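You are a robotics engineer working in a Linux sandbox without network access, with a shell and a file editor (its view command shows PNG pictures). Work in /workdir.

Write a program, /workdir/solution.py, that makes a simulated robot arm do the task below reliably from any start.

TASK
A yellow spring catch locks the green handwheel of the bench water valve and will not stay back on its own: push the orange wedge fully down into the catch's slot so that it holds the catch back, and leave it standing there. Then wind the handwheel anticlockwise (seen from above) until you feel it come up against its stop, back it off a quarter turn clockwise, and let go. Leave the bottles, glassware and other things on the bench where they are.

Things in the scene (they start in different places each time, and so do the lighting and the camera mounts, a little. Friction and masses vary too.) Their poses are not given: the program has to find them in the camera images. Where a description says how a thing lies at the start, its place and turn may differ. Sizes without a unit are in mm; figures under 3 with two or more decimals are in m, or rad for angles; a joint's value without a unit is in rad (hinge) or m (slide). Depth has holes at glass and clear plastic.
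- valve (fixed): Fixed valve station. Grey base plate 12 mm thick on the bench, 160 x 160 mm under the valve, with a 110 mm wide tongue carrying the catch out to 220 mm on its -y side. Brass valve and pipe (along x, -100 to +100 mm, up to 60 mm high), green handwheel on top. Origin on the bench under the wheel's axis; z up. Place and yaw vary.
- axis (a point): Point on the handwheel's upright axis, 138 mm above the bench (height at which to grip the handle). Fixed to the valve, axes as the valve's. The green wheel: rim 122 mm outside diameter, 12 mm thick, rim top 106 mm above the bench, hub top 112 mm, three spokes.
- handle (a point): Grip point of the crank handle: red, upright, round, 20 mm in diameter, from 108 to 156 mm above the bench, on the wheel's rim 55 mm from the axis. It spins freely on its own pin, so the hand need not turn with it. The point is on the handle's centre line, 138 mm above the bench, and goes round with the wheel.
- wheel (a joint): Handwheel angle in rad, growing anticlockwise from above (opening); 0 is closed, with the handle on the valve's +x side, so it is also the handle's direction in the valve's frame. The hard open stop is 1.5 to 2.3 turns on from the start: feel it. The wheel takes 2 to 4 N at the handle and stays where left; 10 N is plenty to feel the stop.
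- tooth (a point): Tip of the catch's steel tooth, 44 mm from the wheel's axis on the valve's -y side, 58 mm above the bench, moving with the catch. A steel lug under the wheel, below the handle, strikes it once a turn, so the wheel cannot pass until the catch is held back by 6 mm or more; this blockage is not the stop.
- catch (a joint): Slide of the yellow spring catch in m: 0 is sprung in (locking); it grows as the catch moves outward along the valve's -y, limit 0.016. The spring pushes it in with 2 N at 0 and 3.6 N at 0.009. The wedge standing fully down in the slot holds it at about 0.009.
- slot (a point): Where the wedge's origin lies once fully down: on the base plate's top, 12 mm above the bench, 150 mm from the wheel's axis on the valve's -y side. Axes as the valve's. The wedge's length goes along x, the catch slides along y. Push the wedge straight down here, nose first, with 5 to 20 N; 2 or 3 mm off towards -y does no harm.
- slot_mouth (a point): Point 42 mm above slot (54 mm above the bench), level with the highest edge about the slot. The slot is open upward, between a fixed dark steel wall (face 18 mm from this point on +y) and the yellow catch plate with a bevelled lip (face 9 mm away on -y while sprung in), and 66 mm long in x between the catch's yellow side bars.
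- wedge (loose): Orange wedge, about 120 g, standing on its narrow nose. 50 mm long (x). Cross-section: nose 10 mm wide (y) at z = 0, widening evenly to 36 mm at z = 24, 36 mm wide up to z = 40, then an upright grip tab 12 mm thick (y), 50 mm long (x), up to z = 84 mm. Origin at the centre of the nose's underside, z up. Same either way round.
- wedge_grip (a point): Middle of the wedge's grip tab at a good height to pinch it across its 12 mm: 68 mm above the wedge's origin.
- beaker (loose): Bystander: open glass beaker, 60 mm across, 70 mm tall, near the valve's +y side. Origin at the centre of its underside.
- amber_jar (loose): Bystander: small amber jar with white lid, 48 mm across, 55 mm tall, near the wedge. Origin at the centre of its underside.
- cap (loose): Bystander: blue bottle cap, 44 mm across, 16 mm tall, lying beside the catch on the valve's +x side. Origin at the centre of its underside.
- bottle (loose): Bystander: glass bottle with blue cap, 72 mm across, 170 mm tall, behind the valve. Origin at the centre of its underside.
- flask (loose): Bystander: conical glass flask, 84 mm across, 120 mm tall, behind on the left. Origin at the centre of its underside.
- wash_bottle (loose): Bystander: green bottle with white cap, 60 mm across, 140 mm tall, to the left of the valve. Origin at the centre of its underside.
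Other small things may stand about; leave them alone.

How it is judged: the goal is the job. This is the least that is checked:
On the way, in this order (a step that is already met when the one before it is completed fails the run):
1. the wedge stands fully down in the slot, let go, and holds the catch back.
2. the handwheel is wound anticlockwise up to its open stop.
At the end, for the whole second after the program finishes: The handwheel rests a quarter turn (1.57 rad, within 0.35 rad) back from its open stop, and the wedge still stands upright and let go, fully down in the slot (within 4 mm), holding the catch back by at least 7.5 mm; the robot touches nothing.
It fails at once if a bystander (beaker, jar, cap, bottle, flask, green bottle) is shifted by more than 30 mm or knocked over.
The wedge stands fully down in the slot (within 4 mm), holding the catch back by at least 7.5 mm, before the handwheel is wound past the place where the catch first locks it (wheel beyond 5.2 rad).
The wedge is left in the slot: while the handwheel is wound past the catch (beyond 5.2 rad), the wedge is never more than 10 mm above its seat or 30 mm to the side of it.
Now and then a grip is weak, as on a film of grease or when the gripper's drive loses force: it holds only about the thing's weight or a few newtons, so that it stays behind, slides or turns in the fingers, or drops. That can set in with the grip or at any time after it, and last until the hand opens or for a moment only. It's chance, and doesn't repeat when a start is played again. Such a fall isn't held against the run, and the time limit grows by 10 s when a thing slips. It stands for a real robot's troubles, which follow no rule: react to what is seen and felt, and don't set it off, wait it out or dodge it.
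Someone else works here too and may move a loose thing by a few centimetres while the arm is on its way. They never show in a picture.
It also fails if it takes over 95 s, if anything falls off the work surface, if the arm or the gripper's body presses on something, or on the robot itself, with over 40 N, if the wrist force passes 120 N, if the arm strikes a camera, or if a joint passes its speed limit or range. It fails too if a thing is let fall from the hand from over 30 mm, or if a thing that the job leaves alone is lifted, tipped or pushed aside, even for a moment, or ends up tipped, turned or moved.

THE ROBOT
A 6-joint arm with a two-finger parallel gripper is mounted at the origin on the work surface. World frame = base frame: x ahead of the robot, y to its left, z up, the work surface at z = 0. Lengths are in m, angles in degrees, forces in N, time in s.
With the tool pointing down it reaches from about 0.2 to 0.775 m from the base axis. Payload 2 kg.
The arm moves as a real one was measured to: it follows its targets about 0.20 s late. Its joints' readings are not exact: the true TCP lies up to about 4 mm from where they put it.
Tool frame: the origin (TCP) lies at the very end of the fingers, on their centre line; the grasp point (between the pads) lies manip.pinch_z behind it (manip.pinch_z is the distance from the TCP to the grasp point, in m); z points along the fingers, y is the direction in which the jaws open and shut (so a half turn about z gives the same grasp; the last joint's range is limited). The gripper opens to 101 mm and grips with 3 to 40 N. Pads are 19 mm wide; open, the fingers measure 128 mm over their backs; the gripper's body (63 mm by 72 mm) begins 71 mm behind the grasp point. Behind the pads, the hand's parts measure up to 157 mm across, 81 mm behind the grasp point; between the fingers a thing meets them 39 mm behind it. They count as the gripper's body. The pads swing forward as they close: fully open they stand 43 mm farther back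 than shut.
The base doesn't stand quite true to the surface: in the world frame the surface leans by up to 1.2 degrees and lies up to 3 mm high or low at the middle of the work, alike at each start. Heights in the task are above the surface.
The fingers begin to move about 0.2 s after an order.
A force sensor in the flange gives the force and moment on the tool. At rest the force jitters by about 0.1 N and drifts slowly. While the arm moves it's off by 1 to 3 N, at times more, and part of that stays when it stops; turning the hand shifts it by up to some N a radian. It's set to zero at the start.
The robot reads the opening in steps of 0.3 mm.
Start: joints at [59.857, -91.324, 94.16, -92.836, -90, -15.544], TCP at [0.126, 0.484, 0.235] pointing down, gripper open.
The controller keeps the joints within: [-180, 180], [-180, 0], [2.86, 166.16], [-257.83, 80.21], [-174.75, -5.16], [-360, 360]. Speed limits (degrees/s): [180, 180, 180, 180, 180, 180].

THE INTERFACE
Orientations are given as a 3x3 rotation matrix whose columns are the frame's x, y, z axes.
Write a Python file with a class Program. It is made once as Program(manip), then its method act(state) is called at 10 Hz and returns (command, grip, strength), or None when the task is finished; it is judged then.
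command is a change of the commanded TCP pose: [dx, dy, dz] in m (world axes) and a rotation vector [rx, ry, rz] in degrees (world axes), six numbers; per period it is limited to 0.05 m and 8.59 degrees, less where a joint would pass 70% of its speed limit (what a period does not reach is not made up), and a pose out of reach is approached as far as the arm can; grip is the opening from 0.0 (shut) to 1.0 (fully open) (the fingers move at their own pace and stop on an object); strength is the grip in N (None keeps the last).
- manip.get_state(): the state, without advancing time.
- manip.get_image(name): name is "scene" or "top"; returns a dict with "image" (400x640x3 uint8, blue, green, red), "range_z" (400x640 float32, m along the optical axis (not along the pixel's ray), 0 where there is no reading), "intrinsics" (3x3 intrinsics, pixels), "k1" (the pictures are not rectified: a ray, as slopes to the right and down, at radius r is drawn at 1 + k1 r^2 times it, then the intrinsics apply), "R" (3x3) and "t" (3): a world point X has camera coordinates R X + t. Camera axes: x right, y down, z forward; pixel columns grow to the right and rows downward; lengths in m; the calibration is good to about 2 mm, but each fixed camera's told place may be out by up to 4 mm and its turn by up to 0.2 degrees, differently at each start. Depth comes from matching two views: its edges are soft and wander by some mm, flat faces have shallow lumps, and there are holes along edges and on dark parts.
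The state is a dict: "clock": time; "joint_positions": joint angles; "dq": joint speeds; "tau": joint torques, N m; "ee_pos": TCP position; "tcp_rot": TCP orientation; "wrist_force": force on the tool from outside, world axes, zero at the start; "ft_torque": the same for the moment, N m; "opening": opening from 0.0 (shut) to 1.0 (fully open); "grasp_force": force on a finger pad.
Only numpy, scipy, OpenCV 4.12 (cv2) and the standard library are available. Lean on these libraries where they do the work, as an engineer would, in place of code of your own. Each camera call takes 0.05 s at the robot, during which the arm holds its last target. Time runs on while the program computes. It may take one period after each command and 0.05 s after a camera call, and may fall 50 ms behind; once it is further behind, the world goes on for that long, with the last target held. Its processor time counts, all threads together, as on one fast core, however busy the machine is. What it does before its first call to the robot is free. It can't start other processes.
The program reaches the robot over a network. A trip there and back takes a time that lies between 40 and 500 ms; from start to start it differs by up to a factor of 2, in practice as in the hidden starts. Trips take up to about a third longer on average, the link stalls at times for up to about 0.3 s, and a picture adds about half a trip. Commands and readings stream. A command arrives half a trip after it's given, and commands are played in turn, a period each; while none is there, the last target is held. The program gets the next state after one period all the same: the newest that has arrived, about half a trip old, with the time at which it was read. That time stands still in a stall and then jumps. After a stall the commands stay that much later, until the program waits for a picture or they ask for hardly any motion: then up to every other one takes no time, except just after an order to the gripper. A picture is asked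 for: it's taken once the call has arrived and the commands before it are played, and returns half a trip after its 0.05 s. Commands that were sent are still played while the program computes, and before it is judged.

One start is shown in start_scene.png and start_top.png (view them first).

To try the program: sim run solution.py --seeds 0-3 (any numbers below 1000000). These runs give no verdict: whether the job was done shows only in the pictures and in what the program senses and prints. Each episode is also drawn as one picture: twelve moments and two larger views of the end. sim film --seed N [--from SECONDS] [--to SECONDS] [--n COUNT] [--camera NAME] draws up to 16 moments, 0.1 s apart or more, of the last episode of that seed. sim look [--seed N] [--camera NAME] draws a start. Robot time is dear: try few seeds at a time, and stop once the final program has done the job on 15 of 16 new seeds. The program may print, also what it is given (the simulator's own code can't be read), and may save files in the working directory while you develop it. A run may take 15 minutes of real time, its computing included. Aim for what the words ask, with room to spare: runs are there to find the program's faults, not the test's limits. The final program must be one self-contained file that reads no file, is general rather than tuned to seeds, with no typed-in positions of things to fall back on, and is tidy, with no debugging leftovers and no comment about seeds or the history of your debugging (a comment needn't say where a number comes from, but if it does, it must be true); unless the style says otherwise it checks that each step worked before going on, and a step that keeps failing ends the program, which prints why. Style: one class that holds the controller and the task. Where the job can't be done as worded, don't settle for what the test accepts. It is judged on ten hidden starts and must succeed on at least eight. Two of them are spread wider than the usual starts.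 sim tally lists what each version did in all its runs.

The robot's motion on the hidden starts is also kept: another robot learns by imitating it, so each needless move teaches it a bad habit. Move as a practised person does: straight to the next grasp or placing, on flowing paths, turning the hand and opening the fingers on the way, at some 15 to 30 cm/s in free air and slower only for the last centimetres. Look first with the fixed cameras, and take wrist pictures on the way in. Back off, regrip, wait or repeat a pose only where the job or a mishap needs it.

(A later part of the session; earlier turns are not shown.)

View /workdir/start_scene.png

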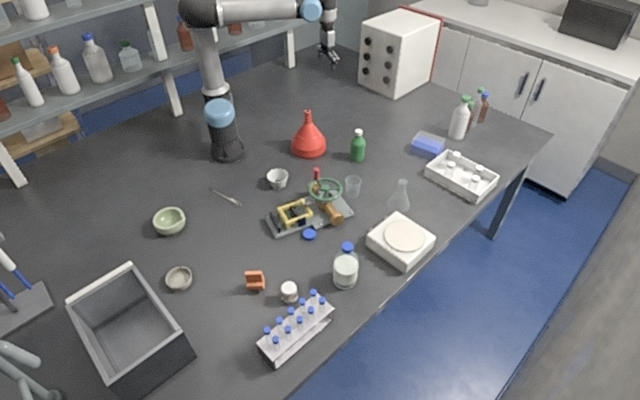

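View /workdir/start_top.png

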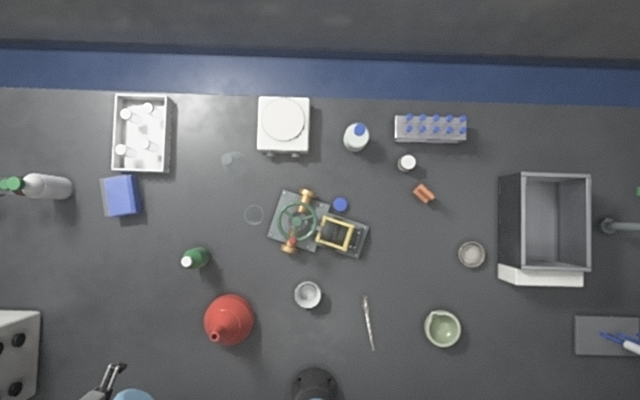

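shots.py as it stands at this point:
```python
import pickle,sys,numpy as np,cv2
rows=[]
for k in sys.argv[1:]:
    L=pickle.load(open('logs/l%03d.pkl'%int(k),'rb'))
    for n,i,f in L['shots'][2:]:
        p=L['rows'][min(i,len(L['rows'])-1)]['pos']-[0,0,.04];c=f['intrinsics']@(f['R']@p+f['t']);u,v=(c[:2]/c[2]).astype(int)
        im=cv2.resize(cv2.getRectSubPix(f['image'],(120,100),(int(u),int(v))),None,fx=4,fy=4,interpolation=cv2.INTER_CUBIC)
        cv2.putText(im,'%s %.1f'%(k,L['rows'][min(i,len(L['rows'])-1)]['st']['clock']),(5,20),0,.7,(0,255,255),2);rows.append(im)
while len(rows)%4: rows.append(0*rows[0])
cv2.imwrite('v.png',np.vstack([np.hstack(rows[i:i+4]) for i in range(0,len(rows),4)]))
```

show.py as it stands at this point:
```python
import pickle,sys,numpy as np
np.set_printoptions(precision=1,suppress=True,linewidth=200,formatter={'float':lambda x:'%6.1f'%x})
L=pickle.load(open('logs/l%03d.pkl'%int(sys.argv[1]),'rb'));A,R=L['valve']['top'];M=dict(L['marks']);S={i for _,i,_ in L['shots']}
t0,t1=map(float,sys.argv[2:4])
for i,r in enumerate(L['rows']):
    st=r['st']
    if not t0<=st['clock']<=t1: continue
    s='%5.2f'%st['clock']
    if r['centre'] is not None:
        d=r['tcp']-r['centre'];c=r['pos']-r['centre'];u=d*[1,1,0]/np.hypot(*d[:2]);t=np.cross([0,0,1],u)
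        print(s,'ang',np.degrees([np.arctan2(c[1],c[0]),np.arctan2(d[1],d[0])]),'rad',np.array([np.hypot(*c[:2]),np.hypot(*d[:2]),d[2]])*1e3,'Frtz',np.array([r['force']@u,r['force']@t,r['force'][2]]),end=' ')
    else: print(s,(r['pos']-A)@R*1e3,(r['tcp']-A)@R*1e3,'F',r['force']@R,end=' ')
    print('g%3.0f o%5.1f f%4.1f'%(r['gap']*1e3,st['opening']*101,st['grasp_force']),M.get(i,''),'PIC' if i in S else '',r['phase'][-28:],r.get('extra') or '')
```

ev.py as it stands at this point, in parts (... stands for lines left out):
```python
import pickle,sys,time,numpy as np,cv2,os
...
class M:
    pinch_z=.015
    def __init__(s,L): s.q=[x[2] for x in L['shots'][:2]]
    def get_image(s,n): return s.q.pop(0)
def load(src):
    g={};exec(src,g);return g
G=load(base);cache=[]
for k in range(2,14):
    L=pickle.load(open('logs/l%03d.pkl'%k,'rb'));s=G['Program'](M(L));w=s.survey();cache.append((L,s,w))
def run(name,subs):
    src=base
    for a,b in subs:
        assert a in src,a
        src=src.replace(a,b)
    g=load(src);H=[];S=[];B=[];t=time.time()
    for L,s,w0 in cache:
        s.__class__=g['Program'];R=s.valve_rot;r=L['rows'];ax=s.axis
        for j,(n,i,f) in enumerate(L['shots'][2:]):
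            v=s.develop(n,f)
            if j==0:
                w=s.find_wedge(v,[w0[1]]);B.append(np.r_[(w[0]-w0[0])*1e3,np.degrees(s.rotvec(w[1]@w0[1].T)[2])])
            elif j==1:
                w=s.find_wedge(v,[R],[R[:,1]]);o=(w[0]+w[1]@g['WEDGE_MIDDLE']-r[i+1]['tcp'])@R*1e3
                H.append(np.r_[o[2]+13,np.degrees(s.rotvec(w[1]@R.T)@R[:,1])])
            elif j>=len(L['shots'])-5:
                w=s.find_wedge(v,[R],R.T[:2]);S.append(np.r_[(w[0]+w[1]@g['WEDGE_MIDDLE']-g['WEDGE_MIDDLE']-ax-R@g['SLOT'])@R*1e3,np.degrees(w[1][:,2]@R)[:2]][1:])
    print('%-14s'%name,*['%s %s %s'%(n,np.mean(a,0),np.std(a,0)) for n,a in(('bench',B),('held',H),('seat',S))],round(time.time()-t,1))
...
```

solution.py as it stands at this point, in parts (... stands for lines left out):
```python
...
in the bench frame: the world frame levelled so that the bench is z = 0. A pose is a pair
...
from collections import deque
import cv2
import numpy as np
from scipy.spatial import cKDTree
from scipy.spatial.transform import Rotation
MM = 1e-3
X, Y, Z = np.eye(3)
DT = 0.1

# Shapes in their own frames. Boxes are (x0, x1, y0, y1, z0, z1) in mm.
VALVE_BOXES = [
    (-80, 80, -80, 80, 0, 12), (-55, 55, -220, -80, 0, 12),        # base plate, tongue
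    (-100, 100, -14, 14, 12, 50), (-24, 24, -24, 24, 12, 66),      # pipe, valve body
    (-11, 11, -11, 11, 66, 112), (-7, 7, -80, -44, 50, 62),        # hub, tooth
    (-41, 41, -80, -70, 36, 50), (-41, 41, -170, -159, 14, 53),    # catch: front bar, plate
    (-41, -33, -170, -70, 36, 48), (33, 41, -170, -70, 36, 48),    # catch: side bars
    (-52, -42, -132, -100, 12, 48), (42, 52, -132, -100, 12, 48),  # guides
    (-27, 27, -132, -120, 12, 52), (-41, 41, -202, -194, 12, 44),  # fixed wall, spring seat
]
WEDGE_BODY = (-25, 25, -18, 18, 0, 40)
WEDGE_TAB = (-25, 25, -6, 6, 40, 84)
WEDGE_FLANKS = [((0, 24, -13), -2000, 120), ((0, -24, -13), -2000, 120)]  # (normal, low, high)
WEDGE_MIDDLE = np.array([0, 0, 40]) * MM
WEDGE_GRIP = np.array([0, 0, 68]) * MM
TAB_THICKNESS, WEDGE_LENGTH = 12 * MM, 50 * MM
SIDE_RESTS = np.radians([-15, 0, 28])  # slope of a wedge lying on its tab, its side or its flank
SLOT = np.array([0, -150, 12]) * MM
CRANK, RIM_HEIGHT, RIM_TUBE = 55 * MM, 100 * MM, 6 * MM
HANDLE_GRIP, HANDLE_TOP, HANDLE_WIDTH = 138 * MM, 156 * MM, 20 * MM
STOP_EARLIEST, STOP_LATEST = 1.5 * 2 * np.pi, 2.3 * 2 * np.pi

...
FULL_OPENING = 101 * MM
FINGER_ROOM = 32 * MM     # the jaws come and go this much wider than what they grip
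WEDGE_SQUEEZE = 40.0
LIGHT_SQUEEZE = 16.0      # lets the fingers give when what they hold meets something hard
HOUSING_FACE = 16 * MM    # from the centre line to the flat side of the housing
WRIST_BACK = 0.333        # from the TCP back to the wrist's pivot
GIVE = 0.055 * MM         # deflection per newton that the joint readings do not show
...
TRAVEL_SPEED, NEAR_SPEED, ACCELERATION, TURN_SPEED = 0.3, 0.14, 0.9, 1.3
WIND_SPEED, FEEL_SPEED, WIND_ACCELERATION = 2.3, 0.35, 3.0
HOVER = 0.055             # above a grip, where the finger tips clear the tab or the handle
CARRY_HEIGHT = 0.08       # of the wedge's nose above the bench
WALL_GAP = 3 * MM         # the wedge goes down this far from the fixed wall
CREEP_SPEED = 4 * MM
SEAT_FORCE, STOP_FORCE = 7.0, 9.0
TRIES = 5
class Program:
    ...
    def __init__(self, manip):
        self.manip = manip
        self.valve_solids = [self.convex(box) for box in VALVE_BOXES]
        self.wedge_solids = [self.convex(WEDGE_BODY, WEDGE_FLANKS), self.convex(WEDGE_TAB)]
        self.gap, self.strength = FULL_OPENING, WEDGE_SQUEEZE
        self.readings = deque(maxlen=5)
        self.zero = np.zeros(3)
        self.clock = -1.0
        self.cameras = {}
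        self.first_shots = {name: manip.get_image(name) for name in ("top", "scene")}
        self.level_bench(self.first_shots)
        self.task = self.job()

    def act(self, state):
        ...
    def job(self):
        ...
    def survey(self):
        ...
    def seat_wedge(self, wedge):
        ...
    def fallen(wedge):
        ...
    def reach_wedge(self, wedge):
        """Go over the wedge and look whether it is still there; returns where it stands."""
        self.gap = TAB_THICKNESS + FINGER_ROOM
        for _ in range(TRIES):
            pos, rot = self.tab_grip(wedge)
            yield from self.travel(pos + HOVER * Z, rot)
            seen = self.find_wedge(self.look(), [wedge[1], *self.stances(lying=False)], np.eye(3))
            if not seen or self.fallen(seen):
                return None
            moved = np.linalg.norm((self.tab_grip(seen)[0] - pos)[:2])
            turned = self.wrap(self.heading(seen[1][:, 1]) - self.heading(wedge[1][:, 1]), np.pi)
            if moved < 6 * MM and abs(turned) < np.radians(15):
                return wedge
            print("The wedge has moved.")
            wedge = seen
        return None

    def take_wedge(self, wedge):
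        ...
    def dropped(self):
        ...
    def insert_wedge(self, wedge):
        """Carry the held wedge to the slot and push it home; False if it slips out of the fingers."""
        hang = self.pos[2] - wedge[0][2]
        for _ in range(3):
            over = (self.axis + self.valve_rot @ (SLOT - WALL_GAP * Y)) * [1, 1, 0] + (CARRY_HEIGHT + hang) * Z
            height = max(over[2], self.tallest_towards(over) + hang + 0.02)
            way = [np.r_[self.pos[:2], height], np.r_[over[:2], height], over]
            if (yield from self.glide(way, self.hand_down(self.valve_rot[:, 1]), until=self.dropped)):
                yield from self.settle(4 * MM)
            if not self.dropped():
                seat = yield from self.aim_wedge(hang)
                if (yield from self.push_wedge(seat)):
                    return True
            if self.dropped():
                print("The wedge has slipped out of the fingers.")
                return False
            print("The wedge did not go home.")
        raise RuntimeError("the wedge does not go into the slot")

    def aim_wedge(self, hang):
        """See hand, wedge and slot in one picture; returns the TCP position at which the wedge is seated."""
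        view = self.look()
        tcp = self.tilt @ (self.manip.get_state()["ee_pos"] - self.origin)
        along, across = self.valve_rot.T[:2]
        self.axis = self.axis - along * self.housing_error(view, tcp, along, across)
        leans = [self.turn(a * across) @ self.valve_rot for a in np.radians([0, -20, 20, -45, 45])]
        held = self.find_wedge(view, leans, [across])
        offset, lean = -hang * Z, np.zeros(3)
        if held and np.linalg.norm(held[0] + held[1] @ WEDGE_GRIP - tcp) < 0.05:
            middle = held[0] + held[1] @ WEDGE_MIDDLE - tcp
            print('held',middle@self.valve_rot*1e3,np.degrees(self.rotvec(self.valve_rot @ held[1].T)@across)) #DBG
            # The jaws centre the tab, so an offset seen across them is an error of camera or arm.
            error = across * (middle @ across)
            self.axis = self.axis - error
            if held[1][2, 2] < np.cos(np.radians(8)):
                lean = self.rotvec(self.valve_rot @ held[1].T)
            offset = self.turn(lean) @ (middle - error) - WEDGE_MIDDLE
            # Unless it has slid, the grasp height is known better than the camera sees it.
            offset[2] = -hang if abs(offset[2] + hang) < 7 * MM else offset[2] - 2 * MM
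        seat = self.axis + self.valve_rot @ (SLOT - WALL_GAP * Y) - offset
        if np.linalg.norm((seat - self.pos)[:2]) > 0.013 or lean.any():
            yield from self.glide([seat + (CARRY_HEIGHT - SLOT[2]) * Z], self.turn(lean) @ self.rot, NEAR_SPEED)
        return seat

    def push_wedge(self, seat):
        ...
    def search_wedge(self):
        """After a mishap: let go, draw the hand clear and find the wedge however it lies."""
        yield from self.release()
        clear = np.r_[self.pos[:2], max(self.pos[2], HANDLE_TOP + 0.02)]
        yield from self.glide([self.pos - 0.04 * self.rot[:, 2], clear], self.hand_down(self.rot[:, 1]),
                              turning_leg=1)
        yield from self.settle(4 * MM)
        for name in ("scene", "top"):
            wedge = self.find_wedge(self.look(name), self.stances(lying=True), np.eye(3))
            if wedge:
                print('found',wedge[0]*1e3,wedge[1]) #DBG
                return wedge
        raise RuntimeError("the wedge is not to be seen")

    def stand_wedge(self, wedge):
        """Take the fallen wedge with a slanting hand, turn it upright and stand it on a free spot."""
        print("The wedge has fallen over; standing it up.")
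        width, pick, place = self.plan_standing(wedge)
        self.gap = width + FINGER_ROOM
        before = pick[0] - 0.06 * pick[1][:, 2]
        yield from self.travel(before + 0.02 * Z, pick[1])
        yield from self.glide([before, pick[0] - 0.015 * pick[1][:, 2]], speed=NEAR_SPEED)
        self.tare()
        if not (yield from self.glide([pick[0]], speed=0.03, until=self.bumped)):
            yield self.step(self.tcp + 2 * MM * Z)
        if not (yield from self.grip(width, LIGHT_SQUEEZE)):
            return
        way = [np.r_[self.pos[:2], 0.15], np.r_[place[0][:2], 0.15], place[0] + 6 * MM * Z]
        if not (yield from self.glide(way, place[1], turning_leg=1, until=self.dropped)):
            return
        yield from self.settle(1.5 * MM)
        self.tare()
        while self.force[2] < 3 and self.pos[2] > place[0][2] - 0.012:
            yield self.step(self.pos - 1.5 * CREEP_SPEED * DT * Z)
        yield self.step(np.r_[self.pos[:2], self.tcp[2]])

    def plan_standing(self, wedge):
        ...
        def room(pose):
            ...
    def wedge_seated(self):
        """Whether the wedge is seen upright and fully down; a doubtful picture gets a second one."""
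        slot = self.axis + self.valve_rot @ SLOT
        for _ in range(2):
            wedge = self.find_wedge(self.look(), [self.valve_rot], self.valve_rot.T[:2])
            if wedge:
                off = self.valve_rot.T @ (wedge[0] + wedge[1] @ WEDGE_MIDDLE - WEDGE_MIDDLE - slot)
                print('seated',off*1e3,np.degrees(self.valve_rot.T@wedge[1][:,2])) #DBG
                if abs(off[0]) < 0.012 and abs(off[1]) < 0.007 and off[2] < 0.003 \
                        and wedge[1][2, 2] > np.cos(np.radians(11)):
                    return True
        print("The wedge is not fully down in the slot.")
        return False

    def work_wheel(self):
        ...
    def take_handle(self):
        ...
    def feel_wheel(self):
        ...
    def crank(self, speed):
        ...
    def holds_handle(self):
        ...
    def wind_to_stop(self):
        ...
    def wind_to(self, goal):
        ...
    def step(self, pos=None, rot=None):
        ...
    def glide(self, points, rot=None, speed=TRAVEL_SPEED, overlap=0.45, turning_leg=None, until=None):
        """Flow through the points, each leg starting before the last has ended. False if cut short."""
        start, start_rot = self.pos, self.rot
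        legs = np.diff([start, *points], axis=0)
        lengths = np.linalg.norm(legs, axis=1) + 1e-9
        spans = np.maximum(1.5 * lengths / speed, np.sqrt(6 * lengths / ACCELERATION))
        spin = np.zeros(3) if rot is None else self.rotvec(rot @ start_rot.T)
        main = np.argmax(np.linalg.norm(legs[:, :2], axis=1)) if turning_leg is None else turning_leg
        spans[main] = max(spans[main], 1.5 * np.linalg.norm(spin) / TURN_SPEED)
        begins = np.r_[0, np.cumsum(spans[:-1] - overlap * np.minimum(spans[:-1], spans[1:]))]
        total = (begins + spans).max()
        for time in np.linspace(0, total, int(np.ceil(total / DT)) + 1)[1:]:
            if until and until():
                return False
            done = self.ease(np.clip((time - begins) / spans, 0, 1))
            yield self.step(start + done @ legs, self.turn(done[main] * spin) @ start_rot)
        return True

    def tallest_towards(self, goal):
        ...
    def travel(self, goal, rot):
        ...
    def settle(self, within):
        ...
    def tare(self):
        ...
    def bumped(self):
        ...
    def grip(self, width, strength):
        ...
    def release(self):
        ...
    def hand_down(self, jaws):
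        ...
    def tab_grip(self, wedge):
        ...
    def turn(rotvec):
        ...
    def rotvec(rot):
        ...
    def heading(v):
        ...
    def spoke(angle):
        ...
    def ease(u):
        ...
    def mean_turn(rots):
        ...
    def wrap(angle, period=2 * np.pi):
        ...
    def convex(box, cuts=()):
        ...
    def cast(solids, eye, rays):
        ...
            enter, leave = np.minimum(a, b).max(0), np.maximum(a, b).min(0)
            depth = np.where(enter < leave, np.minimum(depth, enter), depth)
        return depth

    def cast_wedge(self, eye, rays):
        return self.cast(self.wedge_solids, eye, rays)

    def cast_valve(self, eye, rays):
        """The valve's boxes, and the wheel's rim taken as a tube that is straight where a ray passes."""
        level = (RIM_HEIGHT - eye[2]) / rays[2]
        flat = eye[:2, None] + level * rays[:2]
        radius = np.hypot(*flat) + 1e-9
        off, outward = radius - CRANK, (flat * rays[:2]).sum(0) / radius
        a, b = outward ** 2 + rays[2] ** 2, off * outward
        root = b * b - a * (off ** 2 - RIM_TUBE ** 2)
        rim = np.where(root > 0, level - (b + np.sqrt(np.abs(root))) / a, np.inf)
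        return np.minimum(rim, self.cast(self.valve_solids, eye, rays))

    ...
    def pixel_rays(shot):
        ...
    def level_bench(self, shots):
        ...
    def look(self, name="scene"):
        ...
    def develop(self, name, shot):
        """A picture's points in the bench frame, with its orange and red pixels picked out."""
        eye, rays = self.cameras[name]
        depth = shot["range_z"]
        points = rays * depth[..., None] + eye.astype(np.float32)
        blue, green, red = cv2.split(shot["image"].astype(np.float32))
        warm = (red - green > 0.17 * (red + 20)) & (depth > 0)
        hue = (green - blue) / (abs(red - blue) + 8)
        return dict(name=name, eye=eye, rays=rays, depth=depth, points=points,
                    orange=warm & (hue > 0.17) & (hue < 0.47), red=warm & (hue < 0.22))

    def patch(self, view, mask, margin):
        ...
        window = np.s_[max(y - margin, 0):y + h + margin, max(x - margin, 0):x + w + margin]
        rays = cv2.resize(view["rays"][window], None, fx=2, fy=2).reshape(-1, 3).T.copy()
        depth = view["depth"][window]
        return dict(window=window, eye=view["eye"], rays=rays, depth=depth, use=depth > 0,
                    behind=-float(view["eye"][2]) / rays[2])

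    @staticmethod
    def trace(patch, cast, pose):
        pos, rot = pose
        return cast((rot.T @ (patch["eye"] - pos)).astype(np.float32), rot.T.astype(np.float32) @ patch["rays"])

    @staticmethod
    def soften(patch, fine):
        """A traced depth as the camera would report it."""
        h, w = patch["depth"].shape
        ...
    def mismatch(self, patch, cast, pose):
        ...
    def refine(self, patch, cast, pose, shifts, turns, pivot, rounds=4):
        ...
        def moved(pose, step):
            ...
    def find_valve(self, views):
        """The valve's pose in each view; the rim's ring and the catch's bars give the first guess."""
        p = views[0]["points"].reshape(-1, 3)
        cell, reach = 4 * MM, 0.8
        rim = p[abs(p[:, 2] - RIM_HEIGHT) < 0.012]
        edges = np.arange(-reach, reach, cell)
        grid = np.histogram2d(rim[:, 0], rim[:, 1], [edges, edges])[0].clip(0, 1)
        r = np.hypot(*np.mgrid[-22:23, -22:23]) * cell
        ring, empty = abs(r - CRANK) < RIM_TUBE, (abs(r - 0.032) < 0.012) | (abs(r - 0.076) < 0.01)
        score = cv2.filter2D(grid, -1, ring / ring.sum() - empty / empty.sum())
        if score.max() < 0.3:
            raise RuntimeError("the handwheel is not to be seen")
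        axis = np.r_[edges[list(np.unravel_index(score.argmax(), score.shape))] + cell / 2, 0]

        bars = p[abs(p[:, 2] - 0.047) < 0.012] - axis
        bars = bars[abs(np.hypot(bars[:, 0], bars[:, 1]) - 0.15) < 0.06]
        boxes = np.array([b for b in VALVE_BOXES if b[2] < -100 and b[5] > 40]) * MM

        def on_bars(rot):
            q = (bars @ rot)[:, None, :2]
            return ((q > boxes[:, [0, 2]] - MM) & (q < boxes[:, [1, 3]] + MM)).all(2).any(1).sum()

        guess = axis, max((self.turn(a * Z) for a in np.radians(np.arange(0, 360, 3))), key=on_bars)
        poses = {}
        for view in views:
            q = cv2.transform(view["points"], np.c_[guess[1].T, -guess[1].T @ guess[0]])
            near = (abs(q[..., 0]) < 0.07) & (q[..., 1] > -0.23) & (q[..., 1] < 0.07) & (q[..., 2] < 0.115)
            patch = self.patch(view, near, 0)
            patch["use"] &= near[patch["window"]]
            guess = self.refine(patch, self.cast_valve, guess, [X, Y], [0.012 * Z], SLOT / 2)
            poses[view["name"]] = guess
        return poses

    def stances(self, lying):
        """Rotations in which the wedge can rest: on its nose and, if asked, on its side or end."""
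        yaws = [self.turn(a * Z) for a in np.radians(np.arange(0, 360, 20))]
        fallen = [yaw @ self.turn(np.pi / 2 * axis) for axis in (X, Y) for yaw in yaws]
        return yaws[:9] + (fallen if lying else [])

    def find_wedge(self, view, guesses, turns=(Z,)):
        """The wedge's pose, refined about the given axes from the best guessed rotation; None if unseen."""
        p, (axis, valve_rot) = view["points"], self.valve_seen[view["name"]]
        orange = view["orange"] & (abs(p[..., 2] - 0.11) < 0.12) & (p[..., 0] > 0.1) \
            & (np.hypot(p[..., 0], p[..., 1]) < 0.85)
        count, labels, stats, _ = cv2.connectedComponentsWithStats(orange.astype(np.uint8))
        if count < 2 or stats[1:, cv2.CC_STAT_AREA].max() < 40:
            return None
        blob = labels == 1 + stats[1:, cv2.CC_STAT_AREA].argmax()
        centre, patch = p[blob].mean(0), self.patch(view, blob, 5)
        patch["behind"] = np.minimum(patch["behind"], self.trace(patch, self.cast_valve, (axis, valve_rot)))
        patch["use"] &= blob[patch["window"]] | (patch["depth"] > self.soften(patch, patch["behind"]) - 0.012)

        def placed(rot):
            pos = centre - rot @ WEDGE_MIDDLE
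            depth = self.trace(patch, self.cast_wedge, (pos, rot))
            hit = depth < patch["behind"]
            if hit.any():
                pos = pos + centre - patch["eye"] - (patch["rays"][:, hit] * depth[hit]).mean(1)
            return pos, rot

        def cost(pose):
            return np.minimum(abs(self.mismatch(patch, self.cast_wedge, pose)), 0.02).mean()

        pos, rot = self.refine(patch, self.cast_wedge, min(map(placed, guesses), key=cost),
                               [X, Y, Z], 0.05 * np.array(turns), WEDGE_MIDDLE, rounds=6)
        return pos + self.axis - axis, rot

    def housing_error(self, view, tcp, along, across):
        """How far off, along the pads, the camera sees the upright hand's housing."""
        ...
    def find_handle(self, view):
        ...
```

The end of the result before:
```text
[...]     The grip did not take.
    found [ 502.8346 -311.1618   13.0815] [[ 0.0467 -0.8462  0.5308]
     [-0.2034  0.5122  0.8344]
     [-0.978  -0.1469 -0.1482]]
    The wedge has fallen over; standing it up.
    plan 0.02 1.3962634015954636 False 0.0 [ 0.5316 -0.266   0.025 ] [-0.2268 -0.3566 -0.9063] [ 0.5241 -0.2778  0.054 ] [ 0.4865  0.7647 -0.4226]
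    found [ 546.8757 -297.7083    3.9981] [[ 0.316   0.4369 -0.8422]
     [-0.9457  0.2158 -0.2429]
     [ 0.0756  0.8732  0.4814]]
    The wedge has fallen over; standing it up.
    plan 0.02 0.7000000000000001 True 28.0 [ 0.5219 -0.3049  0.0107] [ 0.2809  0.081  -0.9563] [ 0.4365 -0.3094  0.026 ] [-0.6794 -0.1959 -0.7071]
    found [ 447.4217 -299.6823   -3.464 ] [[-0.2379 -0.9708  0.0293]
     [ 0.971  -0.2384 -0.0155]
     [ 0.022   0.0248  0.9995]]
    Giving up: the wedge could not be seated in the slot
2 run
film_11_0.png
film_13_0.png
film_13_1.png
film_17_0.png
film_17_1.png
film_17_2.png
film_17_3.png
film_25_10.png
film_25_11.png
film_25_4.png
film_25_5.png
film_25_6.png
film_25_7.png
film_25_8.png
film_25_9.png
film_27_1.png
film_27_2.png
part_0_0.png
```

```bash
cd /workdir; python3 shots.py 15; python3 show.py 15 6 27 | cut -c1-150 | awk 'NR%2==0 || /PIC/'; sim film --seed 2 --from 9 --to 25 --n 16
```

View /workdir/v.png

```text
 6.12 [  95.2 -289.4   53.0] [  95.2 -289.4   56.7] F [  -0.3    0.2    0.0] g  0 o 44.0 f 0.0   seat_wedge/take_wedge/grip 
 6.32 [  95.2 -289.4   53.0] [  95.2 -289.4   53.6] F [   0.5   -0.2    0.0] g  0 o 28.4 f 0.0   seat_wedge/take_wedge/grip 
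 6.52 [  95.2 -289.4   53.0] [  95.4 -289.5   53.3] F [  -0.1    0.0    2.7] g  0 o 11.1 f35.0   seat_wedge/take_wedge/grip 
 6.72 [  95.2 -289.4   67.0] [  95.4 -289.4   53.3] F [  -0.0    0.3    3.1] g  0 o 11.1 f35.1   eat_wedge/insert_wedge/glide 
 6.91 [  95.2 -289.4   96.8] [  95.0 -289.3   56.0] F [  -0.7    0.3   -1.8] g  0 o 11.1 f34.4   eat_wedge/insert_wedge/glide 
 7.12 [  87.7 -278.8  124.5] [  95.2 -289.4   74.7] F [   0.7    1.0   -1.5] g  0 o 11.1 f34.4   eat_wedge/insert_wedge/glide 
 7.32 [  67.3 -250.0  133.0] [  93.7 -287.0  102.9] F [  -1.3   -1.1   -1.8] g  0 o 11.1 f34.4   eat_wedge/insert_wedge/glide 
 7.52 [  41.3 -213.2  133.0] [  82.6 -271.0  125.2] F [   1.3    0.1    0.1] g  0 o 26.7 f 0.0   eat_wedge/insert_wedge/glide 
 7.72 [  16.8 -178.6  133.0] [  61.5 -240.9  132.1] F [  -0.2   -0.6   -1.0] g  0 o 14.6 f 0.0   eat_wedge/insert_wedge/glide 
 7.92 [  16.8 -178.6  133.0] [  36.5 -205.4  133.2] F [  -0.8   -0.7    0.3] g 44 o  0.0 f 0.0   t_wedge/search_wedge/release 
 8.12 [  16.8 -178.6  146.1] [  20.4 -183.3  133.3] F [  -0.9    0.7    0.9] g 44 o  3.1 f 0.0   eat_wedge/search_wedge/glide 
 8.32 [  16.8 -178.6  167.5] [  17.2 -179.2  136.5] F [  -0.8    0.1   -0.8] g 44 o 28.4 f 0.0   eat_wedge/search_wedge/glide 
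 8.52 [  16.8 -178.6  176.0] [  16.9 -178.7  152.0] F [  -1.0   -0.5   -0.2] g 44 o 44.0 f 0.0   eat_wedge/search_wedge/glide 
 8.71 [  16.8 -178.6  176.0] [  17.0 -178.7  167.9] F [  -0.7   -0.1   -1.0] g 44 o 44.0 f 0.0   at_wedge/search_wedge/settle 
 8.82 [  17.6 -179.6  176.0] [  16.9 -178.7  172.8] F [  -0.2   -0.5    0.0] g 82 o 44.0 f 0.0  PIC dge/stand_wedge/travel/glide 
 9.07 [  19.9 -182.3  176.0] [  16.8 -178.7  175.8] F [  -0.6   -0.0   -0.3] g 82 o 44.0 f 0.0   dge/stand_wedge/travel/glide 
 9.28 [  28.1 -191.7  176.0] [  17.6 -179.6  176.0] F [  -0.5    0.1   -0.6] g 82 o 49.2 f 0.0   dge/stand_wedge/travel/glide 
 9.47 [  39.1 -204.4  176.0] [  22.2 -184.8  176.0] F [  -0.8    0.7    0.2] g 82 o 74.5 f 0.0   dge/stand_wedge/travel/glide 
 9.62 [  50.8 -218.0  172.9] [  27.9 -191.4  176.0] F [  -1.8   -0.0   -0.3] g 82 o 81.8 f 0.0   dge/stand_wedge/travel/glide 
 9.88 [  61.2 -230.0  149.8] [  41.3 -206.9  175.8] F [  -2.3    0.7   -0.7] g 82 o 81.8 f 0.0   dge/stand_wedge/travel/glide 
10.07 [  68.1 -238.0  117.9] [  51.9 -219.1  168.4] F [  -1.8   -0.1    0.8] g 82 o 81.8 f 0.0   dge/stand_wedge/travel/glide 
10.28 [  69.8 -239.9   94.0] [  61.8 -230.3  145.5] F [  -1.7    0.2    0.3] g 82 o 81.8 f 0.0   dge/stand_wedge/travel/glide 
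10.47 [  69.8 -239.9   86.9] [  67.7 -237.3  117.4] F [  -2.9    0.6   -0.4] g 82 o 81.8 f 0.0   seat_wedge/stand_wedge/glide 
10.68 [  70.0 -240.2   70.3] [  69.4 -239.5   96.2] F [  -1.6    2.1   -0.2] g 82 o 81.8 f 0.0   seat_wedge/stand_wedge/glide 
10.88 [  71.3 -242.1   48.7] [  69.8 -239.9   84.7] F [  -2.8    0.7    0.5] g 82 o 81.8 f 0.0   seat_wedge/stand_wedge/glide 
11.07 [  72.7 -244.1   29.0] [  70.4 -240.6   67.7] F [  -1.8    1.3    1.4] g 82 o 81.8 f 0.0   seat_wedge/stand_wedge/glide 
11.28 [  72.9 -244.5   24.9] [  71.6 -242.4   46.8] F [  -0.2    0.7    0.6] g 82 o 81.8 f 0.0   seat_wedge/stand_wedge/glide 
11.47 [  73.2 -244.9   20.8] [  72.5 -243.9   31.1] F [   0.3   -0.5   -0.8] g 82 o 81.8 f 0.0   seat_wedge/stand_wedge/glide 
11.67 [  73.6 -245.5   15.4] [  72.9 -244.5   25.1] F [   0.4   -0.3   -0.8] g 82 o 81.8 f 0.0   seat_wedge/stand_wedge/glide 
11.87 [  73.9 -245.9   11.3] [  73.3 -245.0   20.5] F [   0.7   -0.2   -0.1] g 82 o 81.8 f 0.0   seat_wedge/stand_wedge/glide 
12.07 [  73.9 -246.0   10.7] [  73.6 -245.5   15.3] F [   0.7   -0.3   -0.7] g  0 o 81.8 f 0.0   seat_wedge/stand_wedge/grip 
12.26 [  73.9 -246.0   10.7] [  73.8 -245.8   11.9] F [  -0.3   -0.3    0.0] g  0 o 81.8 f 0.0   seat_wedge/stand_wedge/grip 
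12.47 [  73.9 -246.0   10.7] [  73.9 -245.9   10.8] F [   0.0   -0.1   -0.1] g  0 o 69.7 f 0.0   seat_wedge/stand_wedge/grip 
12.67 [  73.9 -246.0   10.7] [  74.2 -246.0   11.0] F [  -1.0   -0.1    3.3] g  0 o 50.3 f14.9   seat_wedge/stand_wedge/grip 
12.88 [  73.9 -246.0   25.4] [  74.1 -246.0   11.0] F [  -0.7   -0.0    4.0] g  0 o 50.3 f15.0   seat_wedge/stand_wedge/glide 
13.07 [  73.9 -246.0   60.6] [  73.7 -245.8   13.0] F [   0.3   -0.2   -1.8] g  0 o 50.3 f16.1   seat_wedge/stand_wedge/glide 
13.28 [  74.0 -246.2  102.3] [  73.8 -245.9   30.9] F [  -0.2    1.7   -2.1] g  0 o 50.3 f16.1   seat_wedge/stand_wedge/glide 
13.47 [  74.9 -249.8  136.7] [  74.3 -246.0   65.1] F [   0.3    0.4   -1.9] g  0 o 50.3 f16.1   seat_wedge/stand_wedge/glide 
13.68 [  76.6 -257.1  150.0] [  74.8 -246.9  104.3] F [   0.4    0.3   -1.7] g  0 o 50.3 f16.1   seat_wedge/stand_wedge/glide 
13.88 [  78.8 -266.5  150.0] [  75.6 -250.9  134.7] F [  -0.6    0.8   -1.7] g  0 o 50.3 f16.1   seat_wedge/stand_wedge/glide 
14.07 [  81.2 -276.8  150.0] [  76.6 -257.8  146.3] F [   0.4    0.6   -0.5] g  0 o 50.3 f16.1   seat_wedge/stand_wedge/glide 
14.28 [  83.5 -286.6  150.0] [  78.1 -266.7  147.9] F [  -0.8    0.4   -1.8] g  0 o 50.3 f16.1   seat_wedge/stand_wedge/glide 
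14.47 [  85.4 -294.4  145.2] [  80.1 -275.9  148.1] F [  -0.5    0.1   -1.3] g  0 o 50.3 f16.1   seat_wedge/stand_wedge/glide 
14.68 [  86.4 -299.0  118.2] [  82.6 -285.8  148.3] F [  -0.3    0.9   -0.9] g  0 o 50.3 f16.2   seat_wedge/stand_wedge/glide 
14.88 [  86.6 -299.6   80.3] [  84.9 -293.9  139.3] F [  -0.3    0.1   -1.0] g  0 o 50.3 f16.2   seat_wedge/stand_wedge/glide 
15.07 [  86.6 -299.6   46.6] [  86.4 -298.7  112.6] F [  -0.3   -0.2   -0.8] g  0 o 50.3 f16.2   seat_wedge/stand_wedge/glide 
15.27 [  86.6 -299.6   32.0] [  86.8 -299.8   78.7] F [  -1.5   -0.0   -1.7] g  0 o 50.3 f16.2   seat_wedge/stand_wedge/glide 
15.47 [  86.6 -299.6   32.0] [  86.6 -299.7   47.2] F [  -1.2   -0.1   -0.4] g  0 o 50.3 f16.2   eat_wedge/stand_wedge/settle 
15.68 [  86.6 -299.6   32.0] [  86.5 -299.6   34.6] F [   0.0    1.1   -1.4] g  0 o 50.3 f16.2   eat_wedge/stand_wedge/settle 
15.88 [  86.6 -299.6   33.2] [  86.8 -299.5   33.1] F [  -2.1    0.5   11.3] g 82 o 50.3 f15.5   t_wedge/search_wedge/release 
16.07 [  86.0 -302.7   35.4] [  86.8 -299.6   33.1] F [   0.5    0.2    5.1] g 82 o 50.3 f14.8   eat_wedge/search_wedge/glide 
16.27 [  83.0 -319.4   47.4] [  86.5 -299.8   33.3] F [   0.7   -0.6    1.1] g 82 o 62.8 f 0.0   eat_wedge/search_wedge/glide 
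16.48 [  81.3 -328.6   67.7] [  85.4 -306.0   37.9] F [   1.4   -0.2   -0.1] g 82 o 81.8 f 0.0   eat_wedge/search_wedge/glide 
16.68 [  82.5 -321.8   93.5] [  82.9 -320.1   50.0] F [   0.1   -1.0   -0.6] g 82 o 82.2 f 0.0   eat_wedge/search_wedge/glide 
16.79 [  84.1 -313.3  125.3] [  81.7 -325.1   60.7] F [   0.4   -1.7   -0.5] g 82 o 82.2 f 0.0   eat_wedge/search_wedge/glide 
17.07 [  85.5 -305.4  154.6] [  82.2 -322.0   89.2] F [   1.3   -0.1    0.3] g 82 o 82.2 f 0.0   eat_wedge/search_wedge/glide 
17.27 [  86.5 -300.3  173.3] [  82.4 -316.4  109.2] F [   1.3    0.3    0.7] g 82 o 82.2 f 0.0   eat_wedge/search_wedge/glide 
17.47 [  86.6 -299.6  176.0] [  83.7 -308.3  137.7] F [   0.8   -0.5   -1.0] g 82 o 82.2 f 0.0   at_wedge/search_wedge/settle 
17.67 [  86.6 -299.6  176.0] [  85.4 -302.3  162.1] F [  -0.0    0.7    0.7] g 82 o 82.2 f 0.0   at_wedge/search_wedge/settle 
17.88 [  86.1 -299.6  176.0] [  86.4 -299.8  173.7] F [   0.7    0.7    0.5] g 44 o 82.2 f 0.0  PIC dge/stand_wedge/travel/glide 
18.25 [  82.7 -299.2  176.0] [  86.5 -299.6  176.0] F [   1.2    0.6    1.2] g 44 o 82.2 f 0.0   dge/stand_wedge/travel/glide 
18.44 [  76.5 -298.4  176.0] [  85.2 -299.4  176.0] F [   1.1    0.7    0.9] g 44 o 66.2 f 0.0   dge/stand_wedge/travel/glide 
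18.64 [  68.4 -297.5  176.0] [  81.1 -299.0  175.9] F [   1.6    0.8    1.0] g 44 o 44.0 f 0.0   dge/stand_wedge/travel/glide 
18.85 [  59.1 -296.4  176.0] [  74.3 -298.3  175.9] F [   2.4    1.3    0.3] g 44 o 44.0 f 0.0   dge/stand_wedge/travel/glide 
18.97 [  49.3 -295.3  176.0] [  69.6 -297.8  175.9] F [   1.3    1.5   -0.1] g 44 o 44.0 f 0.0   dge/stand_wedge/travel/glide 
19.23 [  39.8 -294.2  176.0] [  60.3 -296.7  176.0] F [   1.8    0.4    0.6] g 44 o 44.0 f 0.0   dge/stand_wedge/travel/glide 
19.45 [  31.4 -293.2  171.9] [  54.5 -296.1  176.1] F [   1.6    1.4   -0.0] g 44 o 44.0 f 0.0   dge/stand_wedge/travel/glide 
19.65 [  24.8 -292.4  147.6] [  45.5 -295.3  176.0] F [   2.7    0.7    0.3] g 44 o 44.0 f 0.0   dge/stand_wedge/travel/glide 
19.85 [  20.8 -291.9  115.2] [  36.8 -294.4  174.6] F [   1.0   -0.1    0.8] g 44 o 44.0 f 0.0   dge/stand_wedge/travel/glide 
20.05 [  19.9 -291.8   91.2] [  29.6 -293.9  160.3] F [   1.4    0.9    1.9] g 44 o 44.0 f 0.0   dge/stand_wedge/travel/glide 
20.25 [  19.9 -291.8   84.2] [  24.4 -293.4  132.3] F [   2.6    1.5    0.6] g 44 o 44.0 f 0.0   seat_wedge/stand_wedge/glide 
20.45 [  21.7 -292.1   68.3] [  21.2 -292.6  104.4] F [   2.1    1.0    1.0] g 44 o 44.0 f 0.0   seat_wedge/stand_wedge/glide 
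20.64 [  35.0 -294.1   52.1] [  20.2 -292.0   89.8] F [   1.9    1.6    1.0] g 44 o 44.0 f 0.0   seat_wedge/stand_wedge/glide 
20.85 [  48.9 -296.1   38.1] [  20.7 -292.1   77.3] F [   1.7    0.8    1.0] g 44 o 44.0 f 0.0   seat_wedge/stand_wedge/glide 
21.05 [  51.8 -296.6   35.2] [  28.1 -293.3   61.7] F [  -0.4    0.7    0.5] g 44 o 44.0 f 0.0   seat_wedge/stand_wedge/glide 
21.25 [  54.7 -297.0   32.3] [  41.3 -295.3   46.6] F [  -0.6    0.4   -0.6] g 44 o 44.0 f 0.0   seat_wedge/stand_wedge/glide 
21.45 [  58.5 -297.6   28.4] [  49.5 -296.2   37.5] F [  -0.1   -0.5   -0.2] g 44 o 44.0 f 0.0   seat_wedge/stand_wedge/glide 
21.65 [  61.4 -298.0   25.5] [  52.9 -296.7   34.2] F [  -0.2   -0.6    0.3] g 44 o 44.0 f 0.0   seat_wedge/stand_wedge/glide 
21.84 [  61.9 -298.0   25.0] [  56.2 -297.2   30.8] F [   0.9   -0.9   -0.4] g  0 o 44.0 f 0.0   seat_wedge/stand_wedge/grip 
22.05 [  61.9 -298.0   25.0] [  59.8 -297.9   27.4] F [   0.4   -0.1    0.6] g  0 o 44.0 f 0.5   seat_wedge/stand_wedge/grip 
22.25 [  61.9 -298.0   25.0] [  61.4 -298.0   25.5] F [  -0.2    0.8   -0.2] g  0 o 44.0 f 0.2   seat_wedge/stand_wedge/grip 
22.45 [  61.9 -298.0   25.0] [  61.8 -298.0   25.1] F [   0.1    0.1   -0.3] g  0 o 23.2 f 0.0   seat_wedge/stand_wedge/grip 
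22.65 [  61.9 -298.0   25.0] [  61.8 -298.0   24.9] F [   0.0   -0.4   -1.1] g  0 o  0.0 f 0.2   seat_wedge/stand_wedge/grip 
22.85 [  61.9 -298.0   25.0] [  61.8 -298.0   24.9] F [   0.1   -0.3   -1.1] g 44 o -0.0 f 0.2   t_wedge/search_wedge/release 
23.05 [  53.7 -296.8   33.3] [  61.8 -298.0   25.0] F [  -0.2   -0.2   -0.9] g 44 o -0.0 f 0.2   eat_wedge/search_wedge/glide 
23.25 [  40.1 -294.8   50.7] [  60.9 -297.9   25.7] F [   0.5    0.1   -0.8] g 44 o 20.8 f 0.0   eat_wedge/search_wedge/glide 
23.45 [  39.7 -294.8   79.0] [  53.3 -296.8   33.7] F [   0.6   -0.4   -0.5] g 44 o 43.7 f 0.0   eat_wedge/search_wedge/glide 
23.65 [  47.7 -296.0  113.9] [  43.0 -295.9   49.8] F [   0.3    0.5   -1.4] g 44 o 44.0 f 0.0   eat_wedge/search_wedge/glide 
23.85 [  55.7 -297.1  149.1] [  44.0 -297.8   73.0] F [   0.7   -0.3   -0.5] g 44 o 44.0 f 0.0   eat_wedge/search_wedge/glide 
24.05 [  61.1 -297.9  172.5] [  51.4 -299.4  104.2] F [   0.6   -1.4   -1.0] g 44 o 44.0 f 0.0   eat_wedge/search_wedge/glide 
24.24 [  61.9 -298.0  176.0] [  57.8 -299.6  137.8] F [   0.6   -0.8    0.1] g 44 o 44.0 f 0.0   at_wedge/search_wedge/settle 
24.45 [  61.9 -298.0  176.0] [  61.6 -299.0  163.6] F [   1.2   -0.4   -0.5] g 44 o 44.0 f 0.0   at_wedge/search_wedge/settle 
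24.64 [  61.9 -298.0  176.0] [  61.9 -298.6  171.0] F [   1.2   -0.7   -0.4] g 44 o 44.0 f 0.0   at_wedge/search_wedge/settle 
24.85 [  62.3 -297.9  176.0] [  61.8 -298.4  172.3] F [   0.4   -0.6   -0.8] g 44 o 44.0 f 0.0  PIC dge/stand_wedge/travel/glide 
25.25 [  65.8 -296.6  176.0] [  61.8 -298.4  172.5] F [   0.6   -0.6   -1.1] g 44 o 44.0 f 0.0   dge/stand_wedge/travel/glide 
25.45 [  71.9 -294.3  176.0] [  62.2 -298.3  172.5] F [  -0.0   -0.6   -1.5] g 44 o 44.0 f 0.0   dge/stand_wedge/travel/glide 
25.65 [  79.8 -291.5  176.0] [  64.9 -297.3  172.5] F [   0.2   -0.1   -0.4] g 44 o 44.0 f 0.0   dge/stand_wedge/travel/glide 
25.85 [  88.4 -288.3  176.0] [  70.1 -295.4  172.5] F [  -0.1   -0.6   -0.9] g 44 o 44.0 f 0.0   dge/stand_wedge/travel/glide 
26.05 [  96.9 -285.2  176.0] [  77.4 -292.8  172.4] F [  -0.8    0.2   -0.8] g 44 o 44.0 f 0.0   dge/stand_wedge/travel/glide 
26.25 [ 104.3 -282.5  168.1] [  85.6 -289.8  172.3] F [  -1.2   -1.2   -1.0] g 44 o 44.0 f 0.0   dge/stand_wedge/travel/glide 
26.37 [ 109.9 -280.4  141.5] [  90.5 -288.0  172.2] F [  -0.6   -0.3   -1.9] g 44 o 44.0 f 0.0   dge/stand_wedge/travel/glide 
26.65 [ 112.6 -279.4  112.8] [ 101.5 -283.8  167.3] F [  -0.7   -0.1   -0.3] g 44 o 44.0 f 0.0   dge/stand_wedge/travel/glide 
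26.85 [ 112.7 -279.4   99.4] [ 107.2 -281.9  151.0] F [  -0.6   -1.3   -0.3] g 44 o 44.0 f 0.0   dge/stand_wedge/travel/glide 
picture: /workdir/pics/part_1_2.png
```

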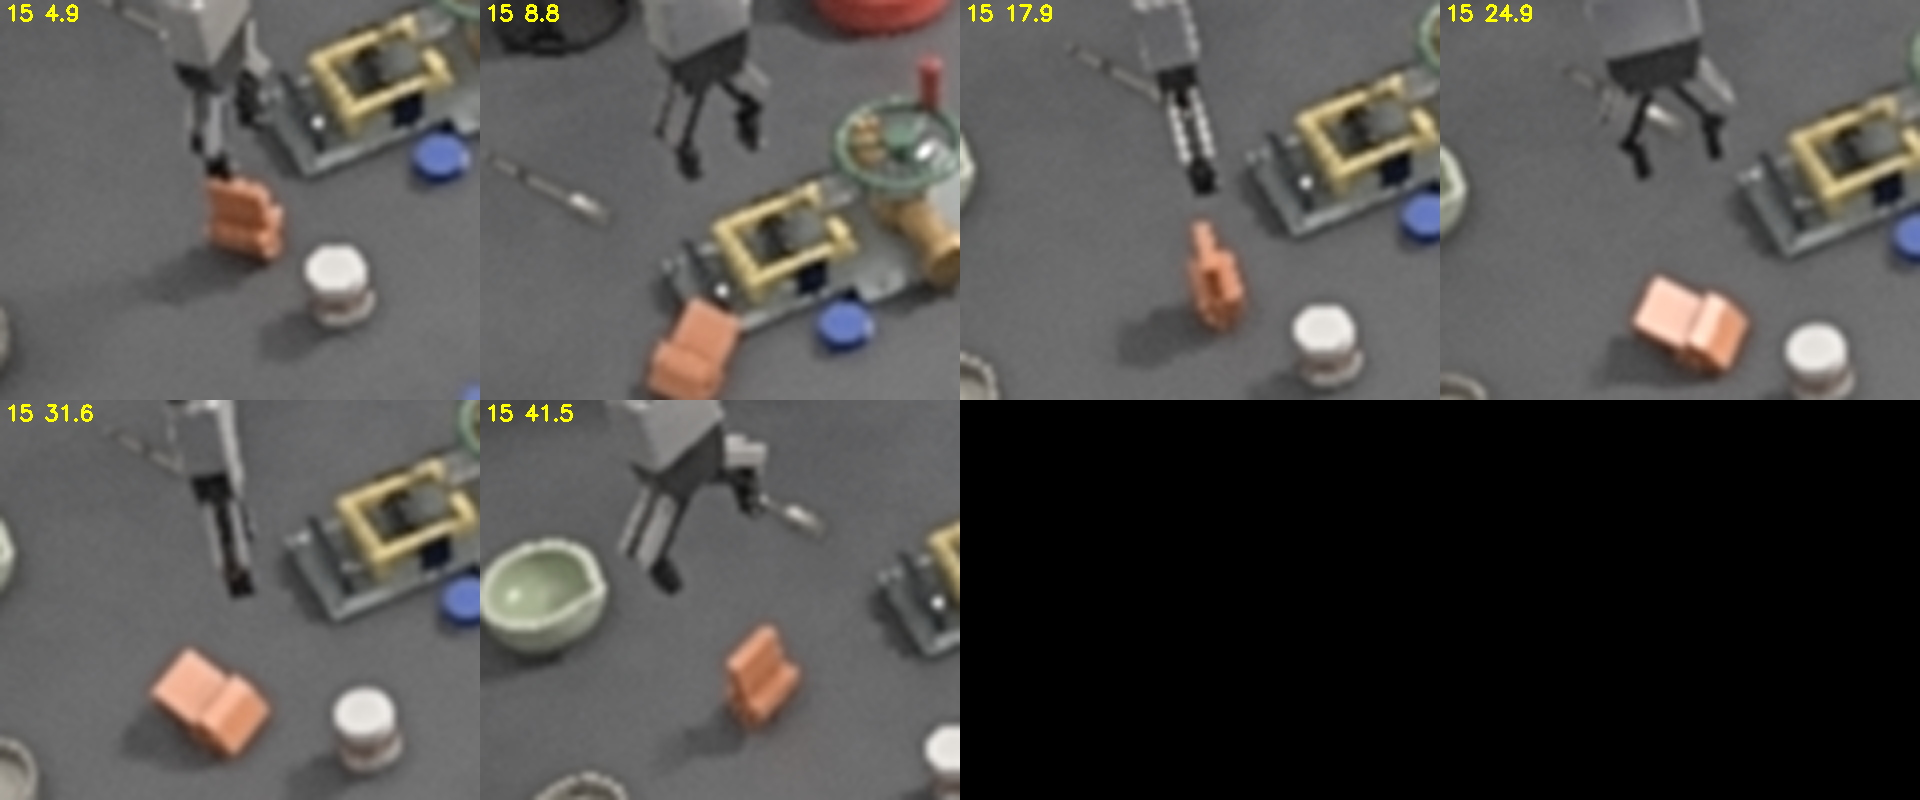

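```bash
cd /workdir; python3 - <<'E'
p=open('solution.py').read()
def sub(a,b):
    global p
    assert p.count(a)==1,(p.count(a),a); p=p.replace(a,b)
def between(a,b,new):
    global p
    i=p.index(a);j=p.index(b,i);p=p[:i]+new+p[j:]
between('    def stances','    def find_wedge','''    def stances(self, lying):
        """Rotations in which the wedge can rest, grouped by what it rests on: its nose, or anything."""
        yaws = [self.turn(a * Z) for a in np.radians(np.arange(0, 360, 20))]
        tumbles = [np.pi / 2 * Y, *((np.pi / 2 - slope) * X for slope in SIDE_RESTS)] if lying else []
        return [yaws[:9], *([yaw @ self.turn(tumble) for yaw in yaws] for tumble in tumbles)]

''')
sub('''"""The wedge's pose, refined about the given axes from the best guessed rotation; None if unseen."""''','''"""The wedge's pose, or None if it is unseen.

        The best rotation of each group of guesses is refined about the given axes, and the best fit wins.
        """''')
between('        pos, rot = self.refine(patch, self.cast_wedge','        return pos + self.axis','''        fits = [self.refine(patch, self.cast_wedge, min(map(placed, group), key=cost),
                            [X, Y, Z], 0.05 * np.array(turns), WEDGE_MIDDLE, rounds=6) for group in guesses]
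        pos, rot = min(fits, key=cost)
''')
sub('[wedge[1], *self.stances(lying=False)]','[[wedge[1]], *self.stances(lying=False)]')
sub('self.find_wedge(view, leans,','self.find_wedge(view, [leans],')
sub('self.look(), [self.valve_rot],','self.look(), [[self.valve_rot]],')
sub('red - green > 0.17 * (red + 20)','red - green > 0.15 * (red + 20)')
open('solution.py','w').write(p)
E
cat > ev3.py <<'E'
from ev import *
for k in list(range(2,16)):
    L=pickle.load(open('logs/l%03d.pkl'%k,'rb'));s=G['Program'](M(L));s.tcp=L['rows'][0]['tcp'];s.survey();o=[]
    for n,i,f in L['shots']:
        t=time.time();w=s.find_wedge(s.develop(n,f),s.stances(True),np.eye(3));o.append('%3.0f/%2.0f'%(np.degrees(np.arccos(w[1][2,2])),(w[0]+w[1]@G['WEDGE_MIDDLE'])[2]*1e3)+('e' if abs(w[1][2,0])>.7 else ' '))
    print(k,*o,round(time.time()-t,2))
E
sed -i 's/for k in range(2,14):/for k in range(0):/' ev.py; OMP_NUM_THREADS=1 python3 ev3.py
```

```text
2   2/39    1/38    1/38    5/121    8/53    2/52    4/52  0.08
3   3/42    2/39    1/40    9/122    2/50   15/49    2/50  0.1
4   2/40    1/37    2/39    7/122    6/49    5/48   18/49  0.09
5   1/37    2/39    4/40   10/117  111/51e 111/51e 110/52e 0.15
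6   3/38    3/40    4/39    6/119    2/49  108/52e   1/50  0.1
7   1/39    4/37    1/38    4/120    5/51   17/48    3/48  0.09
8   1/39    4/37    5/38    8/121   36/43   20/47   18/50  0.08
9   1/38    1/37    2/38    5/122    3/50    4/46    5/50  0.09
10   2/38    2/40    2/40    3/122    2/51    4/49    1/48  0.09
11   1/36    2/37    1/37    2/119    6/52    6/50    1/51  0.09
12   0/40    1/40    0/40    3/122    2/47    4/47    2/127    2/51    4/50    2/51  0.08
13   3/39    2/41    0/42    3/121    4/52   12/54    3/51  0.08
14   2/39    1/38    2/39    4/39    3/38    2/124    5/52    6/53    9/54  0.08
15   2/40    1/37    3/40   61/23    6/34   61/21   61/23    3/37  0.09
```

```bash
cd /workdir; python3 - <<'E'
p=open('solution.py').read()
def sub(a,b):
    global p
    assert p.count(a)==1,(p.count(a),a); p=p.replace(a,b)
def between(a,b,new):
    global p
    i=p.index(a);j=p.index(b,i);p=p[:i]+new+p[j:]
between('    (-41, 41, -80, -70','WEDGE_BODY','''    (-52, -42, -132, -100, 12, 48), (42, 52, -132, -100, 12, 48),  # guides
    (-27, 27, -132, -120, 12, 52), (-41, 41, -202, -194, 12, 44),  # fixed wall, spring seat
]
CATCH_BOXES = [
    (-41, 41, -80, -70, 36, 50), (-41, 41, -170, -159, 14, 53),    # front bar, plate
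    (-41, -33, -170, -70, 36, 48), (33, 41, -170, -70, 36, 48),    # side bars
]
CATCH_HELD = 9 * MM
''')
sub('''        self.wedge_solids =''','''        self.catch_solids = [self.convex(box) for box in CATCH_BOXES]
        self.wedge_solids =''')
sub('def cast_valve(self, eye, rays):','def cast_valve(self, eye, rays, slide=0.0):')
sub('''        return np.minimum(rim, self.cast(self.valve_solids, eye, rays))''','''        catch = self.cast(self.catch_solids, eye + np.float32(slide * Y), rays)
        return np.min([rim, catch, self.cast(self.valve_solids, eye, rays)], axis=0)''')
sub('for b in VALVE_BOXES if','for b in VALVE_BOXES + CATCH_BOXES if')
sub('def trace(patch, cast, pose):\n        pos, rot = pose\n        return cast((rot.T @ (patch["eye"] - pos)).astype(np.float32), rot.T.astype(np.float32) @ patch["rays"])',
    'def trace(patch, cast, pose, *settings):\n        pos, rot = pose\n        return cast(np.float32(rot.T @ (patch["eye"] - pos)), np.float32(rot.T) @ patch["rays"], *settings)')
sub('''        patch["behind"] = np.minimum(patch["behind"], self.trace(patch, self.cast_valve, (axis, valve_rot)))
''','''        in_slot = (abs(valve_rot.T @ (centre - axis) - SLOT) < [0.03, 0.02, 0.07]).all()
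        if in_slot:
            guesses = [[valve_rot]]
        valve = self.trace(patch, self.cast_valve, (axis, valve_rot), CATCH_HELD * in_slot)
        patch["behind"] = np.minimum(patch["behind"], valve)
''')
sub('''        way = [np.r_[self.pos[:2], 0.15], np.r_[place[0][:2], 0.15], place[0] + 6 * MM * Z]''','''        way = [np.r_[self.pos[:2], 0.15], np.r_[place[0][:2], 0.15], place[0] + 0.011 * Z]''')
sub('1.5 * CREEP_SPEED * DT','2 * CREEP_SPEED * DT')
sub('''        yield from self.travel(before + 0.02 * Z, pick[1])
''','''        yield from self.travel(before + 0.02 * Z, pick[1])
        yield from self.settle(2 * MM)
''')
sub('''        yield from self.settle(4 * MM)
        for name''','''        yield from self.settle(2 * MM)
        for name''')
sub('''        spans[main] = max(spans[main], 1.5 * np.linalg.norm(spin) / TURN_SPEED)''','''        effort = np.linalg.norm(spin * [1.6, 1.6, 1])  # tilting swings the whole wrist, so it is slower
        spans[main] = max(spans[main], 1.5 * effort / TURN_SPEED)''')
sub('TRIES = 5','TRIES = 6')
open('solution.py','w').write(p)
E
OMP_NUM_THREADS=1 python3 ev3.py; sed -i 's/for k in range(0):/for k in (range(2,14) if __name__=="__main__" else []):/; s/s=G\[.Program.\](M(L));w=/s=G["Program"](M(L));s.tcp=L["rows"][0]["tcp"];w=/; s/find_wedge(v,\[R\]/find_wedge(v,[[R]]/g; s/find_wedge(v,\[w0\[1\]\])/find_wedge(v,[[w0[1]]])/' ev.py; sed -i '/^    use=/,$d' ev.py; python3 ev.py
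```

```text
2   2/39    1/38    1/38    5/121    4/50    4/50    8/52  0.02
3   3/42    2/39    1/40    9/122    0/49    2/50    1/50  0.02
4   2/40    1/37    2/39    7/122    2/48    5/49    4/48  0.02
5   1/37    2/39    4/40   10/117    5/51    1/50    3/49  0.03
6   3/38    3/40    4/39    6/119    4/50    3/53    5/53  0.02
7   1/39    4/37    1/38    4/120    2/50    3/49    3/48  0.03
8   1/39    4/37    5/38    8/121    5/51    9/51    5/53  0.03
9   1/38    1/37    2/38    5/122    2/50    4/49    5/51  0.03
10   2/38    2/40    2/40    3/122    2/51    1/48    2/49  0.03
11   1/36    2/37    1/37    2/119    4/50    4/51    2/51  0.03
12   0/40    1/40    0/40    3/122    3/49    4/49    2/127    2/51    3/51    2/51  0.04
13   3/39    2/41    0/42    3/121    5/53    4/52    4/51  0.03
14   2/39    1/38    2/39    4/39    3/38    2/124    5/50    4/51    2/50  0.02
15   2/40    1/37    3/40   61/23    6/34   61/21   61/23    3/37  0.11
base           bench [-0.2  0.2 -0.8  0.8] [1.1 1.2 1.2 3.5] held [ 0.5 -0.3] [2.2 2. ] seat [ 0.5 -1.9  0.1 -1.6] [1.7 1.4 2.2 2.5] 1.5
```

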